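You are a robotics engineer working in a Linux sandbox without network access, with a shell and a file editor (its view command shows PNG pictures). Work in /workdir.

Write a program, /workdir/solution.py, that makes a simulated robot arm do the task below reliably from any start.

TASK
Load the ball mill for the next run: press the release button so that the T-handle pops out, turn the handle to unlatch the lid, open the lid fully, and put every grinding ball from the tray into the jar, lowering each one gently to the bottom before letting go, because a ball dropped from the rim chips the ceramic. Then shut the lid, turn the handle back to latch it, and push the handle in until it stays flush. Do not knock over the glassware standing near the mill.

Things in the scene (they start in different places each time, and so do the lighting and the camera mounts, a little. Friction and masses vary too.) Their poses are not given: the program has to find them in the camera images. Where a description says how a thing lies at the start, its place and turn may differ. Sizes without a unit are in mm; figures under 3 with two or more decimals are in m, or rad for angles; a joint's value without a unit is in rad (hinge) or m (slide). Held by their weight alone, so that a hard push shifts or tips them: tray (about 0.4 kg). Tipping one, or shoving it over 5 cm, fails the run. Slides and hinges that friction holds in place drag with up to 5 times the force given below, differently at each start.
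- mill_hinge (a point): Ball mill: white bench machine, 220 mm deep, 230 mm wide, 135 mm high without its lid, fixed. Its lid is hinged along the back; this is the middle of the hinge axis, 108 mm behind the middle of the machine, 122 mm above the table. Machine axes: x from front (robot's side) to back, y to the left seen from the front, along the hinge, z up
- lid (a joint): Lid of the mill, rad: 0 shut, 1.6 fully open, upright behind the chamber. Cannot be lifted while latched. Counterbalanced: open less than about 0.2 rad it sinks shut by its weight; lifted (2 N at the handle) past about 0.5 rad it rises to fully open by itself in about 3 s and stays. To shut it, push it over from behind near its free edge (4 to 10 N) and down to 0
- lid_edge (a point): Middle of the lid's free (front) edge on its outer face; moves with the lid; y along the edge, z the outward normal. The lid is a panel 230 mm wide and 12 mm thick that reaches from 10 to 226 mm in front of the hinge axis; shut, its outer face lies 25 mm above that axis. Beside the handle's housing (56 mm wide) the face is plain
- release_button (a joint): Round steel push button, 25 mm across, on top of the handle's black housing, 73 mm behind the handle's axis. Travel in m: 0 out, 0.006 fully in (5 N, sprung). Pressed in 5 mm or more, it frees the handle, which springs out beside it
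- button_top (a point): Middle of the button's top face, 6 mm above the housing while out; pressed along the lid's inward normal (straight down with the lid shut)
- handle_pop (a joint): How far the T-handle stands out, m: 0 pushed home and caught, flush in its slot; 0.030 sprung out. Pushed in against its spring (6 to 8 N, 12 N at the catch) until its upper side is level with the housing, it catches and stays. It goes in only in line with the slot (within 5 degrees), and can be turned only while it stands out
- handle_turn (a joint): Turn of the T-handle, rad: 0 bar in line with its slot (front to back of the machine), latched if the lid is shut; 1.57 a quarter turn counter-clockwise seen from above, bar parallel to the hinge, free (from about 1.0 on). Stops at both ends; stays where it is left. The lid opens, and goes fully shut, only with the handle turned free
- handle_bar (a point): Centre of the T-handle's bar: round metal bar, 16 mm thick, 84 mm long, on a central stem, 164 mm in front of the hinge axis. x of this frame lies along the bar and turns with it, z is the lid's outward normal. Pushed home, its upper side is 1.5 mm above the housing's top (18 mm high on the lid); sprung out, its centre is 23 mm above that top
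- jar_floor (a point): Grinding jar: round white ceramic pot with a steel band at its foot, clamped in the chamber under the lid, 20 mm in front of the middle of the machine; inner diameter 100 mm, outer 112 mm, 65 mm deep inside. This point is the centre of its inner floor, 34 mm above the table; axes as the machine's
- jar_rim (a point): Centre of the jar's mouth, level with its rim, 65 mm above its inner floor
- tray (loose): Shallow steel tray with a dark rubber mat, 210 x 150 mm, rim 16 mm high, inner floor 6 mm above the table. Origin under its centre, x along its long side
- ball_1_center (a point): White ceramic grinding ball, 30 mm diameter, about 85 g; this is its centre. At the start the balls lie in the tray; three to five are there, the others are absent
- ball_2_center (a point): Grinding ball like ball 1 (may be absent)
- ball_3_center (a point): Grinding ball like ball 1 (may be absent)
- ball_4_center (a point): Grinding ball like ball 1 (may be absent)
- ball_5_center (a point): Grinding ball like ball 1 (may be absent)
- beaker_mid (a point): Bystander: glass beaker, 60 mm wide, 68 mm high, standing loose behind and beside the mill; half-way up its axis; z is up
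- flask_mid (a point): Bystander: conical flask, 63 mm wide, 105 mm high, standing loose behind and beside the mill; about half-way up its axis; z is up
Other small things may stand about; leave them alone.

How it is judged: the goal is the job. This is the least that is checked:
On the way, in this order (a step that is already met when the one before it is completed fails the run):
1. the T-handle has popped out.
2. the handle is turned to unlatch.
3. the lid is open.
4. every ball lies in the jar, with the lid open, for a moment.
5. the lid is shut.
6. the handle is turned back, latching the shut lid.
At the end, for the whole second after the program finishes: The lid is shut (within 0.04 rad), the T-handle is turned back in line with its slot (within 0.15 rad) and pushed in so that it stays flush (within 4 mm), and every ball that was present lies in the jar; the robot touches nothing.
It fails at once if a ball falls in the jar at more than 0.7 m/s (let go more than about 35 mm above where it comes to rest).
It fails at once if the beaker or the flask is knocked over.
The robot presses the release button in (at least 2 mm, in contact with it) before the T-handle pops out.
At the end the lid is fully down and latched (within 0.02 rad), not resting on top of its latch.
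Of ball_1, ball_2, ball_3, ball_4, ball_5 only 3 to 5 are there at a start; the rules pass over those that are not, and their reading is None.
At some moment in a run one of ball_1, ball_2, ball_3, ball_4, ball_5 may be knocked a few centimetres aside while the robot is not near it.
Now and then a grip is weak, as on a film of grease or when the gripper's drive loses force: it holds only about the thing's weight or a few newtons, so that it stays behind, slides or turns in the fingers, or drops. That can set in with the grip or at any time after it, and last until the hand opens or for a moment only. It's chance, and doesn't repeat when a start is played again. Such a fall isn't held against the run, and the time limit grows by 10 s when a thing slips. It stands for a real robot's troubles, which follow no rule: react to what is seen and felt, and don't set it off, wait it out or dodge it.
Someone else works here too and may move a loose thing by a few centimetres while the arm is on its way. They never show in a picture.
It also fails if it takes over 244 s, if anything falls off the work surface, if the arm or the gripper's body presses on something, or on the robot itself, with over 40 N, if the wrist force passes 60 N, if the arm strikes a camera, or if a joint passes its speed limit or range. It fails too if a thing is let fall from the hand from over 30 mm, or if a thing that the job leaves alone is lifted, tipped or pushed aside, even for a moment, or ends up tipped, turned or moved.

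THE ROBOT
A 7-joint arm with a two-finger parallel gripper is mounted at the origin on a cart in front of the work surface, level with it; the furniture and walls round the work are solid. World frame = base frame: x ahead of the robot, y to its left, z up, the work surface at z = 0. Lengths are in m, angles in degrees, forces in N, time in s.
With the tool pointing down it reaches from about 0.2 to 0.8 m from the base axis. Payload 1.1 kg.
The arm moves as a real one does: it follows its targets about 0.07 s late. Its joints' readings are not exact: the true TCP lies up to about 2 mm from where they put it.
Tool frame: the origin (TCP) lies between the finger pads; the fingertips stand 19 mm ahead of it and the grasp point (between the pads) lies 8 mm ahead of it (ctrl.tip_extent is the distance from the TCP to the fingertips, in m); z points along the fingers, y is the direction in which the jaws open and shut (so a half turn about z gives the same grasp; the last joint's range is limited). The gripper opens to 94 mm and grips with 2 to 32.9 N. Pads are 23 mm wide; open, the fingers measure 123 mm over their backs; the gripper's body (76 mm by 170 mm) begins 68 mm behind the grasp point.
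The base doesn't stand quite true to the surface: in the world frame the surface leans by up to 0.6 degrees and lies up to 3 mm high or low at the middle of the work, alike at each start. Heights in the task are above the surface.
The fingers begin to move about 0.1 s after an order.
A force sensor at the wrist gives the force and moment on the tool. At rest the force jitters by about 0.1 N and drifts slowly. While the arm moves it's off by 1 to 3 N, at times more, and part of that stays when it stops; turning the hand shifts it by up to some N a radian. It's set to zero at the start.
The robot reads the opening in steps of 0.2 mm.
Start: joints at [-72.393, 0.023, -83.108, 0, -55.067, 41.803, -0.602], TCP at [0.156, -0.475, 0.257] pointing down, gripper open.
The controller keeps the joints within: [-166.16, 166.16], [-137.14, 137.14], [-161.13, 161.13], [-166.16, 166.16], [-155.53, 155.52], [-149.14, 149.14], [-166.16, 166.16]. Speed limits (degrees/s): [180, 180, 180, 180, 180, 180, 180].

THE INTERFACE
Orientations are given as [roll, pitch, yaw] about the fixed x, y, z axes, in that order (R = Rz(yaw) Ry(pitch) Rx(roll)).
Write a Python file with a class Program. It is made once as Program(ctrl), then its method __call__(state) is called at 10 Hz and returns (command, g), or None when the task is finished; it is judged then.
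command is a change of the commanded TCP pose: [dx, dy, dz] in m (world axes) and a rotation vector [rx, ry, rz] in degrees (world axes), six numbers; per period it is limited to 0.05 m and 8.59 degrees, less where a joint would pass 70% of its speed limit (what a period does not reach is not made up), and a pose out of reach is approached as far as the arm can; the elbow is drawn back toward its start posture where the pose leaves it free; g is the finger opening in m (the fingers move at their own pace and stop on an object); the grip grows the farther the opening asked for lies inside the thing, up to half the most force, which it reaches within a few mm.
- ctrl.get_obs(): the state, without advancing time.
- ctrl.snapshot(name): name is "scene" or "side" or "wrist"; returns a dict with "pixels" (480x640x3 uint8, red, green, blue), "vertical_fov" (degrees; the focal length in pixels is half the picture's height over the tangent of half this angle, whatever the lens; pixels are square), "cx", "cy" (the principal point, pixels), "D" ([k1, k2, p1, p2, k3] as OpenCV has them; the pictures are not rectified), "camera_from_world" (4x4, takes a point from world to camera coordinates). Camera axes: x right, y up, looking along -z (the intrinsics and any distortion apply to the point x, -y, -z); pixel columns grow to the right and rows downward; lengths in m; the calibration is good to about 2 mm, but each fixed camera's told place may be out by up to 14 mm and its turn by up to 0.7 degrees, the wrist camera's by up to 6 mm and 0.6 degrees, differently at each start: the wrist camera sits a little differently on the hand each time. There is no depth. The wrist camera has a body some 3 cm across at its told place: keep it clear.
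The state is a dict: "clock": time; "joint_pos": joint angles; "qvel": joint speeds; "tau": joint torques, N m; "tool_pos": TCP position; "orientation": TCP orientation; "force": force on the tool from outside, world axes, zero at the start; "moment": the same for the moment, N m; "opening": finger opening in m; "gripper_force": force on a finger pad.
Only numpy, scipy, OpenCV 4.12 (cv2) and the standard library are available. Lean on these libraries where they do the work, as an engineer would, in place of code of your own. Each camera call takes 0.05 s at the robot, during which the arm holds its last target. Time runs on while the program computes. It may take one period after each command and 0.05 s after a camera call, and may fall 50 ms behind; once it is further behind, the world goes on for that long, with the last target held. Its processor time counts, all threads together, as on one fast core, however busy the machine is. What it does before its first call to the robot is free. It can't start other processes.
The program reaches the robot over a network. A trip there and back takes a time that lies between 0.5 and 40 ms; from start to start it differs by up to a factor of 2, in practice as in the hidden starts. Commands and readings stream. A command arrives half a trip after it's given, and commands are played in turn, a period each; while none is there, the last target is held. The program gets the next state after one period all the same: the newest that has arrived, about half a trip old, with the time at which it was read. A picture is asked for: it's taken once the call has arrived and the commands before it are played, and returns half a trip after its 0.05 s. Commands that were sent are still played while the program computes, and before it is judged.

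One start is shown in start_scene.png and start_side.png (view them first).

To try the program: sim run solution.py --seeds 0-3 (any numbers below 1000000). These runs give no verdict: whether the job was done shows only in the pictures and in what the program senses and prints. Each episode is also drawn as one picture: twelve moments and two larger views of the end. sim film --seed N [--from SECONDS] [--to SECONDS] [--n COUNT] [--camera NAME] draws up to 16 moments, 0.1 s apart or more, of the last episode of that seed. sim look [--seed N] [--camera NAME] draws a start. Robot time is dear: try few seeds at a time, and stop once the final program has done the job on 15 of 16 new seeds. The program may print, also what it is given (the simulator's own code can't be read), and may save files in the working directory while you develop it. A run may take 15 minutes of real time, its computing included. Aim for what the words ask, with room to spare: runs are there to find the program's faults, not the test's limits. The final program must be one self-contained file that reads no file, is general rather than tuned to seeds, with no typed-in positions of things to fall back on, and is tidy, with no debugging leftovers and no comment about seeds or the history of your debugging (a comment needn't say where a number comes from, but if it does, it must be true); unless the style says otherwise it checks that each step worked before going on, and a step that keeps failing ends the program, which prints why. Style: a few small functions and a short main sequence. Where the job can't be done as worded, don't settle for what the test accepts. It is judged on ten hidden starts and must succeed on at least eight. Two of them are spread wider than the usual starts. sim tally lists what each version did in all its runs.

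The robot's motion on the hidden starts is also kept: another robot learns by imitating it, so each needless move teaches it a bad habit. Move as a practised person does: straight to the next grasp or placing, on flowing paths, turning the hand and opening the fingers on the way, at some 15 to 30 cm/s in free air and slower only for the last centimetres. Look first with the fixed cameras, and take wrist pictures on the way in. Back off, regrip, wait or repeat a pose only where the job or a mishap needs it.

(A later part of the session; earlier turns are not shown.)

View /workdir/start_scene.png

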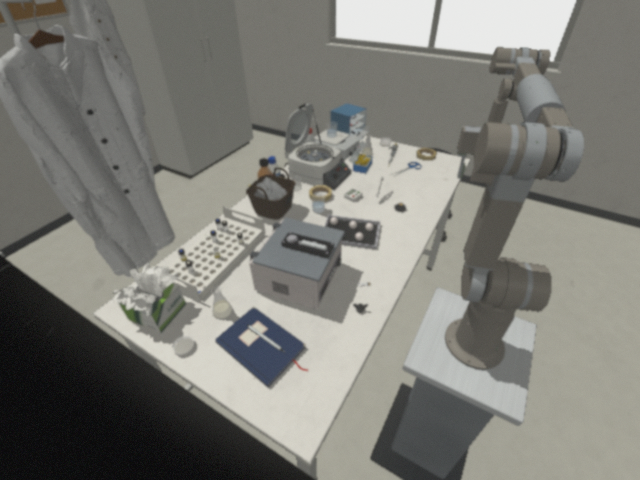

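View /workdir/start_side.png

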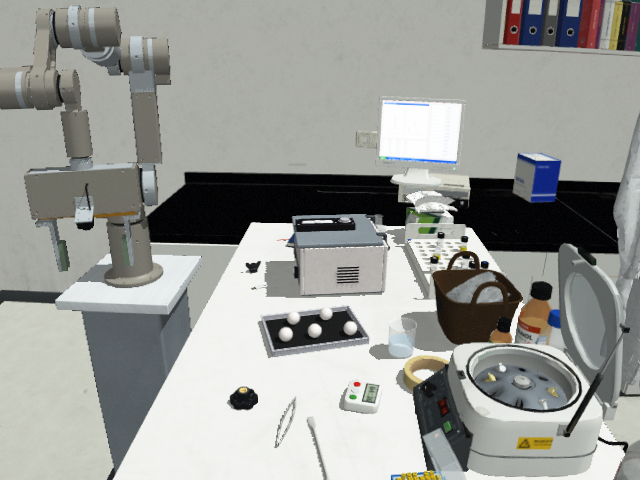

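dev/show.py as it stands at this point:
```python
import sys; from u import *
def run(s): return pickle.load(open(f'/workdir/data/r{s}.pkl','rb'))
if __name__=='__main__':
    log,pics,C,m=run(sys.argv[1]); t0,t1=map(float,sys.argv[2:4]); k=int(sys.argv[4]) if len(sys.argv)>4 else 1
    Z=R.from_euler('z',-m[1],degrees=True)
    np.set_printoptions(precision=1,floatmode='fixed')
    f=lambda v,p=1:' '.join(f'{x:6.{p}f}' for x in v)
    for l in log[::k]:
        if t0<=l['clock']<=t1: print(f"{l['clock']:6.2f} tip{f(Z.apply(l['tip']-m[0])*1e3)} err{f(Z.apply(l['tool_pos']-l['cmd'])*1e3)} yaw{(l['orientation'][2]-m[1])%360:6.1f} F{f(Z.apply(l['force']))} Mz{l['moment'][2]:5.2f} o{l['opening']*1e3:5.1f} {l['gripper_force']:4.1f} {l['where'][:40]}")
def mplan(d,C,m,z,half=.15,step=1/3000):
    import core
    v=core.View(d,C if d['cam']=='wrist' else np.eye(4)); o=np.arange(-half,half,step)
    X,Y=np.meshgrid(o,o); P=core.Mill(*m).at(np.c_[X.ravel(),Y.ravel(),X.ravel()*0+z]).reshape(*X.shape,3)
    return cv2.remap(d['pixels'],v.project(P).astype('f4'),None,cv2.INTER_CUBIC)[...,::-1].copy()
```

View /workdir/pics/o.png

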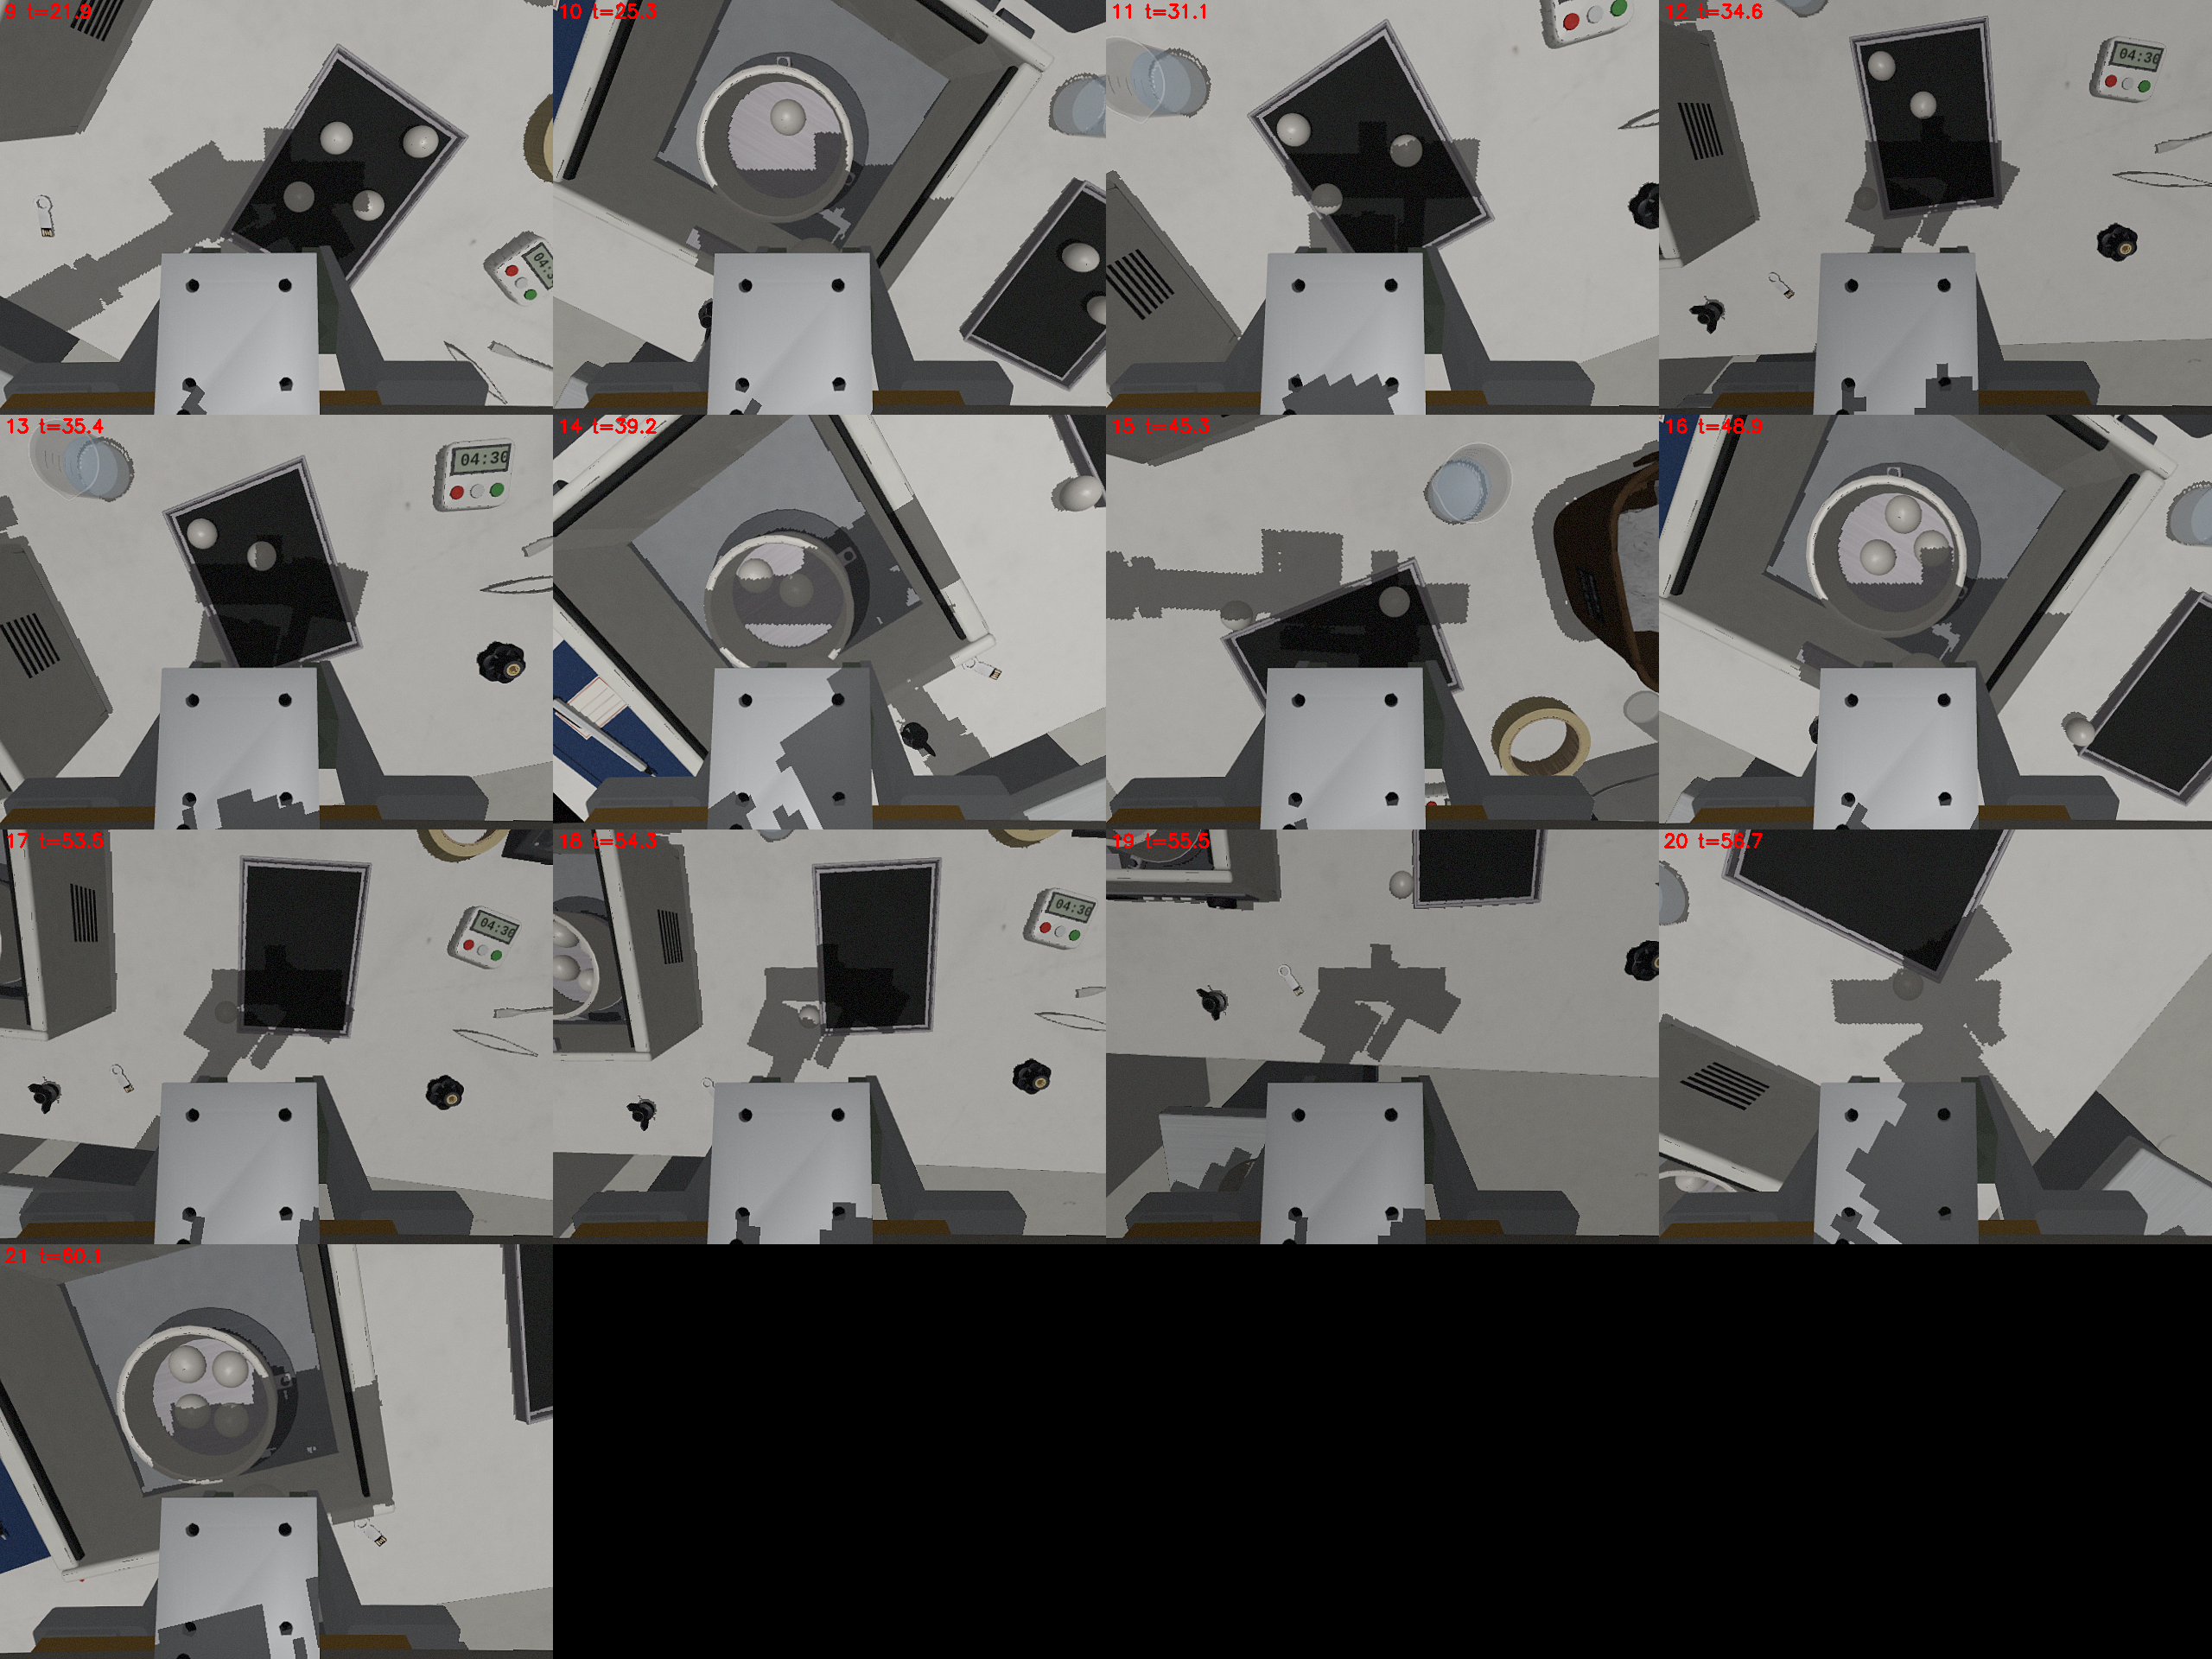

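```bash
cd /workdir/dev; for r in "26.6 29.3" "50 51.5" "61 63.3"; do python3 show.py 3 $r | cut -c1-135; echo; done
```

```text
 26.62 tip -33.8   -9.2   57.3 err   0.1   -0.3    6.5 yaw 210.0 F   0.2   -0.3   -1.2 Mz-0.00 o 29.1 16.4 load/put/lower/until
 26.72 tip -33.7   -9.2   53.9 err   0.2   -0.3    5.8 yaw 210.0 F  -0.4   -0.4   -1.4 Mz-0.01 o 29.1 16.4 load/put/lower/until
 26.82 tip -33.8   -9.3   50.7 err  -0.1   -0.3    4.5 yaw 210.0 F  -0.0   -0.5   -1.4 Mz 0.01 o 29.1 16.4 load/put/lower/until
 26.92 tip -33.9   -9.2   48.2 err  -1.1   -0.2    2.8 yaw 210.0 F  -0.3   -0.3   -1.7 Mz-0.00 o 29.1 16.5 load/put/lower/until
 27.02 tip -33.5   -9.2   46.5 err  -2.7   -0.2    1.5 yaw 210.0 F  -0.3   -0.3   -1.4 Mz 0.00 o 29.1 16.4 load/put/lower/until
 27.12 tip -33.6   -9.2   44.4 err  -5.6   -0.1   -0.6 yaw 210.0 F  -0.2   -0.3   -1.3 Mz 0.00 o 29.1 16.4 load/put/lower/until
 27.22 tip -33.3   -9.2   42.1 err  -8.6   -0.0   -2.9 yaw 210.0 F  -0.8   -0.3   -2.2 Mz 0.01 o 29.1 16.4 load/put/lower/until
 27.32 tip -29.5   -8.8   42.8 err  -8.5    0.4   -2.2 yaw 210.0 F  -1.2    0.1   -1.7 Mz 0.00 o 29.1 16.4 load/put/lower/until
 27.42 tip -24.4   -8.7   44.3 err  -6.9    0.7   -0.7 yaw 210.1 F  -0.2    0.1   -1.7 Mz 0.00 o 29.1 16.4 load/put/lower/until
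 27.52 tip -20.0   -8.4   45.1 err  -5.4    1.0    0.1 yaw 210.1 F  -0.8   -0.1   -2.4 Mz 0.01 o 29.1 16.4 load/put/lower/until
 27.62 tip -16.6   -8.1   45.3 err  -3.8    1.3    0.3 yaw 210.2 F   0.5   -0.7   -1.9 Mz-0.00 o 29.1 16.4 load/put/lower/until
 27.72 tip -14.0   -7.9   45.5 err  -2.2    1.6    0.5 yaw 210.2 F  -0.2   -1.0   -0.9 Mz 0.01 o 29.1 16.4 load/put/lower/until
 27.82 tip -12.5   -7.8   45.6 err  -1.1    1.7    1.6 yaw 210.2 F  -0.8   -1.0   -1.1 Mz-0.00 o 29.1 16.5 load/put/lower/_press/press
 27.92 tip -12.3   -8.3   45.3 err  -0.8    1.2    2.4 yaw 210.2 F  -0.9   -0.5   -1.5 Mz 0.00 o 29.1 16.4 load/put/lower/_press/press
 28.02 tip -11.8   -9.1   44.5 err  -0.3    0.4    2.8 yaw 210.1 F  -0.8   -0.8   -1.6 Mz-0.00 o 29.1 16.4 load/put/lower/_press/press
 28.12 tip -11.5   -9.7   43.9 err  -0.0   -0.2    3.3 yaw 210.1 F  -0.9   -0.9   -1.4 Mz-0.00 o 29.1 16.4 load/put/lower/_press/press
 28.22 tip -11.1  -10.0   43.2 err   0.3   -0.5    3.6 yaw 210.0 F  -1.6   -1.2   -1.2 Mz 0.00 o 29.1 16.4 load/put/lower/_press/press
 28.32 tip -10.9  -10.2   42.4 err   0.6   -0.7    3.9 yaw 210.0 F  -2.2   -1.7   -1.0 Mz-0.00 o 29.1 16.5 load/put/lower/_press/press
 28.42 tip -10.7  -10.4   41.7 err   0.8   -0.9    4.1 yaw 210.0 F  -3.0   -2.3   -0.3 Mz 0.00 o 29.1 16.5 load/put/lower/_press/press
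 28.52 tip -10.5  -10.4   41.2 err   0.9   -0.9    3.6 yaw 210.0 F  -4.9   -2.4    3.7 Mz-0.00 o 29.1 16.5 load/put/wait
 28.62 tip -10.5  -10.4   41.2 err   1.0   -0.9    3.1 yaw 210.0 F  -5.8   -2.6    4.7 Mz 0.01 o 29.1 16.5 load/put/go
 28.72 tip  -6.9  -10.0   41.2 err   4.4   -0.5    1.9 yaw 210.0 F  -0.2    0.0   -0.5 Mz-0.00 o 34.1  0.0 load/put/go
 28.82 tip  -7.4  -10.1   40.7 err   3.9   -0.6   -1.1 yaw 210.0 F  -0.6    0.1   -0.6 Mz-0.00 o 34.8  0.0 load/put/go
 28.92 tip  -8.0  -10.1   40.6 err   3.3   -0.6   -5.0 yaw 210.0 F  -0.5    0.1   -1.0 Mz-0.00 o 35.0  0.0 load/put/go
 29.02 tip -10.8  -10.3   40.4 err   0.7   -0.8  -11.7 yaw 210.0 F   0.4   -0.4   -0.4 Mz 0.01 o 35.0  0.2 load/go
 29.12 tip -14.4  -10.6   42.2 err  -2.8   -1.1  -20.5 yaw 210.0 F  -0.4   -0.7   -0.6 Mz-0.00 o 35.0  0.0 load/go
 29.22 tip -15.9  -10.8   50.1 err  -4.2   -1.2  -29.1 yaw 210.0 F  -0.7   -0.6   -1.3 Mz 0.00 o 35.0  0.0 load/go

 50.05 tip -41.1  -14.1   61.3 err  -0.1   -0.1    7.1 yaw 215.0 F  -1.6   -0.3   -1.4 Mz 0.01 o 29.1 16.4 load/put/lower/until
 50.15 tip -40.8  -14.4   57.3 err   0.1   -0.4    6.5 yaw 215.0 F  -0.4   -0.6   -1.1 Mz-0.00 o 29.1 16.4 load/put/lower/until
 50.25 tip -40.7  -14.4   53.9 err   0.2   -0.4    5.8 yaw 215.0 F  -1.2   -0.0   -0.8 Mz-0.00 o 29.1 16.4 load/put/lower/until
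 50.35 tip -40.8  -14.4   50.7 err  -0.1   -0.4    4.5 yaw 215.0 F  -1.2    0.2   -1.4 Mz-0.01 o 29.1 16.5 load/put/lower/until
 50.45 tip -40.8  -14.4   48.2 err  -1.0   -0.5    2.9 yaw 215.0 F  -0.4   -0.8   -0.8 Mz-0.00 o 29.1 16.5 load/put/lower/until
 50.55 tip -40.5  -14.4   46.5 err  -2.3   -0.6    1.5 yaw 215.0 F  -0.4   -0.2   -0.9 Mz-0.00 o 29.1 16.4 load/put/lower/until
 50.65 tip -40.6  -14.4   44.6 err  -4.9   -0.8   -0.4 yaw 215.0 F   0.1   -0.0   -1.1 Mz 0.01 o 29.1 16.5 load/put/lower/until
 50.75 tip -40.5  -14.3   42.6 err   2.1    0.2   -0.0 yaw 215.0 F  -2.2    0.2    4.8 Mz-0.00 o 29.1 16.5 load/put/lower/wait
 50.85 tip -39.0  -14.2   42.7 err   3.5    0.2    1.2 yaw 215.0 F  -0.5   -0.1    1.4 Mz 0.00 o 29.1 16.5 load/put/lower/_press/press
 50.95 tip -39.4  -14.3   42.6 err   3.0    0.2    1.0 yaw 215.0 F   0.7   -0.4    4.4 Mz-0.01 o 29.1 16.5 load/put/wait
 51.05 tip -39.6  -14.3   42.6 err   2.8    0.2    0.6 yaw 215.0 F   1.1   -0.6    4.9 Mz-0.00 o 29.1 16.5 load/put/go
 51.15 tip -40.1  -14.7   41.9 err   2.4   -0.3   -1.4 yaw 215.1 F   3.5   -2.9    3.5 Mz-0.03 o 34.1  2.2 load/put/go
 51.25 tip -39.8  -15.1   42.2 err   2.5   -0.6   -3.5 yaw 215.1 F   6.8   -2.5   -6.1 Mz-0.08 o 34.8  3.7 load/put/go
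 51.35 tip -39.7  -15.1   42.8 err   2.6   -0.6   -6.6 yaw 215.1 F   5.5   -1.3   -6.4 Mz-0.10 o 34.8  3.0 load/put/go
 51.45 tip -39.6  -15.0   44.7 err   2.7   -0.5  -11.1 yaw 215.1 F   5.2    0.1   -5.7 Mz-0.10 o 35.0  2.5 load/go

 61.06 tip -41.5    0.7  137.1 err  -6.8   -5.0   11.3 yaw 220.3 F   0.1    0.6   -0.7 Mz-0.01 o 29.1 16.4 load/put/until
 61.16 tip -38.4    1.1  131.5 err  -5.3   -4.8   15.5 yaw 225.9 F  -1.7   -0.3   -0.6 Mz-0.00 o 29.1 16.4 load/put/until
 61.26 tip -34.2    1.5  125.8 err  -2.0   -4.4   22.1 yaw 230.3 F  -1.9   -1.8   -0.4 Mz-0.00 o 29.1 16.4 load/put/until
 61.36 tip -30.1    2.0  117.8 err   1.8   -4.0   27.4 yaw 233.0 F  -0.6   -0.5   -0.2 Mz-0.01 o 29.1 16.4 load/put/lower/until
 61.46 tip -29.4    2.1  104.7 err   2.4   -3.9   26.4 yaw 234.3 F   0.5   -0.7    0.3 Mz-0.00 o 29.1 16.5 load/put/lower/until
 61.56 tip -30.4    1.9   89.5 err   1.5   -4.0   20.6 yaw 234.7 F  -1.1   -1.7    0.7 Mz-0.00 o 29.1 16.4 load/put/lower/until
 61.66 tip -31.5    2.1   76.4 err   0.4   -3.9   14.0 yaw 234.8 F  -1.1    0.2   -0.5 Mz-0.00 o 29.1 16.5 load/put/lower/until
 61.76 tip -32.0    3.4   67.3 err   0.0   -2.6    9.5 yaw 234.9 F  -0.3   -0.8    3.0 Mz-0.01 o 29.1 16.5 load/put/lower/until
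 61.86 tip -29.8    3.8   64.4 err   2.0   -2.1   10.2 yaw 234.9 F  -0.3   -1.1    1.7 Mz-0.01 o 29.1 16.5 load/put/lower/until
 61.96 tip -31.2    4.7   58.1 err   0.8   -1.3    7.3 yaw 235.0 F  -0.1   -0.7   -1.5 Mz-0.01 o 29.1 16.5 load/put/lower/until
 62.06 tip -32.4    5.2   53.3 err  -0.4   -0.8    5.2 yaw 235.0 F  -0.7   -0.9   -1.1 Mz 0.01 o 29.1 16.5 load/put/lower/until
 62.16 tip -32.2    5.4   50.2 err  -0.2   -0.6    5.0 yaw 235.0 F  -0.5   -0.4   -1.0 Mz 0.00 o 29.1 16.4 load/put/lower/_press/press
 62.26 tip -31.9    5.5   47.7 err   0.0   -0.5    4.5 yaw 235.0 F  -0.1   -0.4   -1.3 Mz-0.00 o 29.1 16.5 load/put/lower/_press/press
 62.36 tip -32.0    5.6   45.1 err   0.0   -0.4    3.4 yaw 235.0 F  -0.8   -0.1   -1.3 Mz 0.00 o 29.1 16.4 load/put/lower/_press/press
 62.46 tip -32.0    5.6   43.3 err  -0.0   -0.4    2.6 yaw 235.0 F  -0.6    0.1   -0.8 Mz 0.00 o 29.1 16.4 load/put/lower/_press/press
 62.56 tip -32.0    5.6   42.1 err   0.0   -0.4    2.4 yaw 235.0 F  -0.9   -0.4   -1.0 Mz-0.00 o 29.1 16.4 load/put/lower/_press/press
 62.66 tip -31.9    5.6   41.2 err   0.1   -0.4    2.5 yaw 235.0 F  -0.5   -0.5   -0.9 Mz-0.00 o 29.1 16.5 load/put/lower/_press/press
 62.76 tip -31.8    5.7   40.6 err   0.2   -0.3    1.9 yaw 235.0 F  -1.7    0.1    4.1 Mz 0.00 o 29.1 16.5 load/put/wait
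 62.86 tip -31.6    5.8   40.5 err   0.3   -0.3    1.5 yaw 235.0 F  -2.3   -0.1    5.6 Mz 0.00 o 29.1 16.4 load/put/go
 62.96 tip -31.4    5.8   39.9 err   0.5   -0.3   -0.4 yaw 235.0 F  -0.4   -0.0   -0.0 Mz 0.01 o 34.1  0.0 load/put/go
 63.06 tip -31.5    5.8   39.8 err   0.5   -0.2   -3.0 yaw 235.0 F  -0.8   -0.1    1.3 Mz-0.00 o 34.8  0.0 load/put/go
 63.16 tip -31.5    5.8   39.8 err   0.5   -0.3   -6.7 yaw 235.0 F  -0.5    0.0    0.6 Mz-0.02 o 35.0  0.0 load/put/go
 63.26 tip -32.9    5.6   39.8 err  -0.9   -0.4  -13.2 yaw 235.0 F   1.5   -0.1   -0.7 Mz-0.06 o 35.0  1.1 shut_lid/go
```

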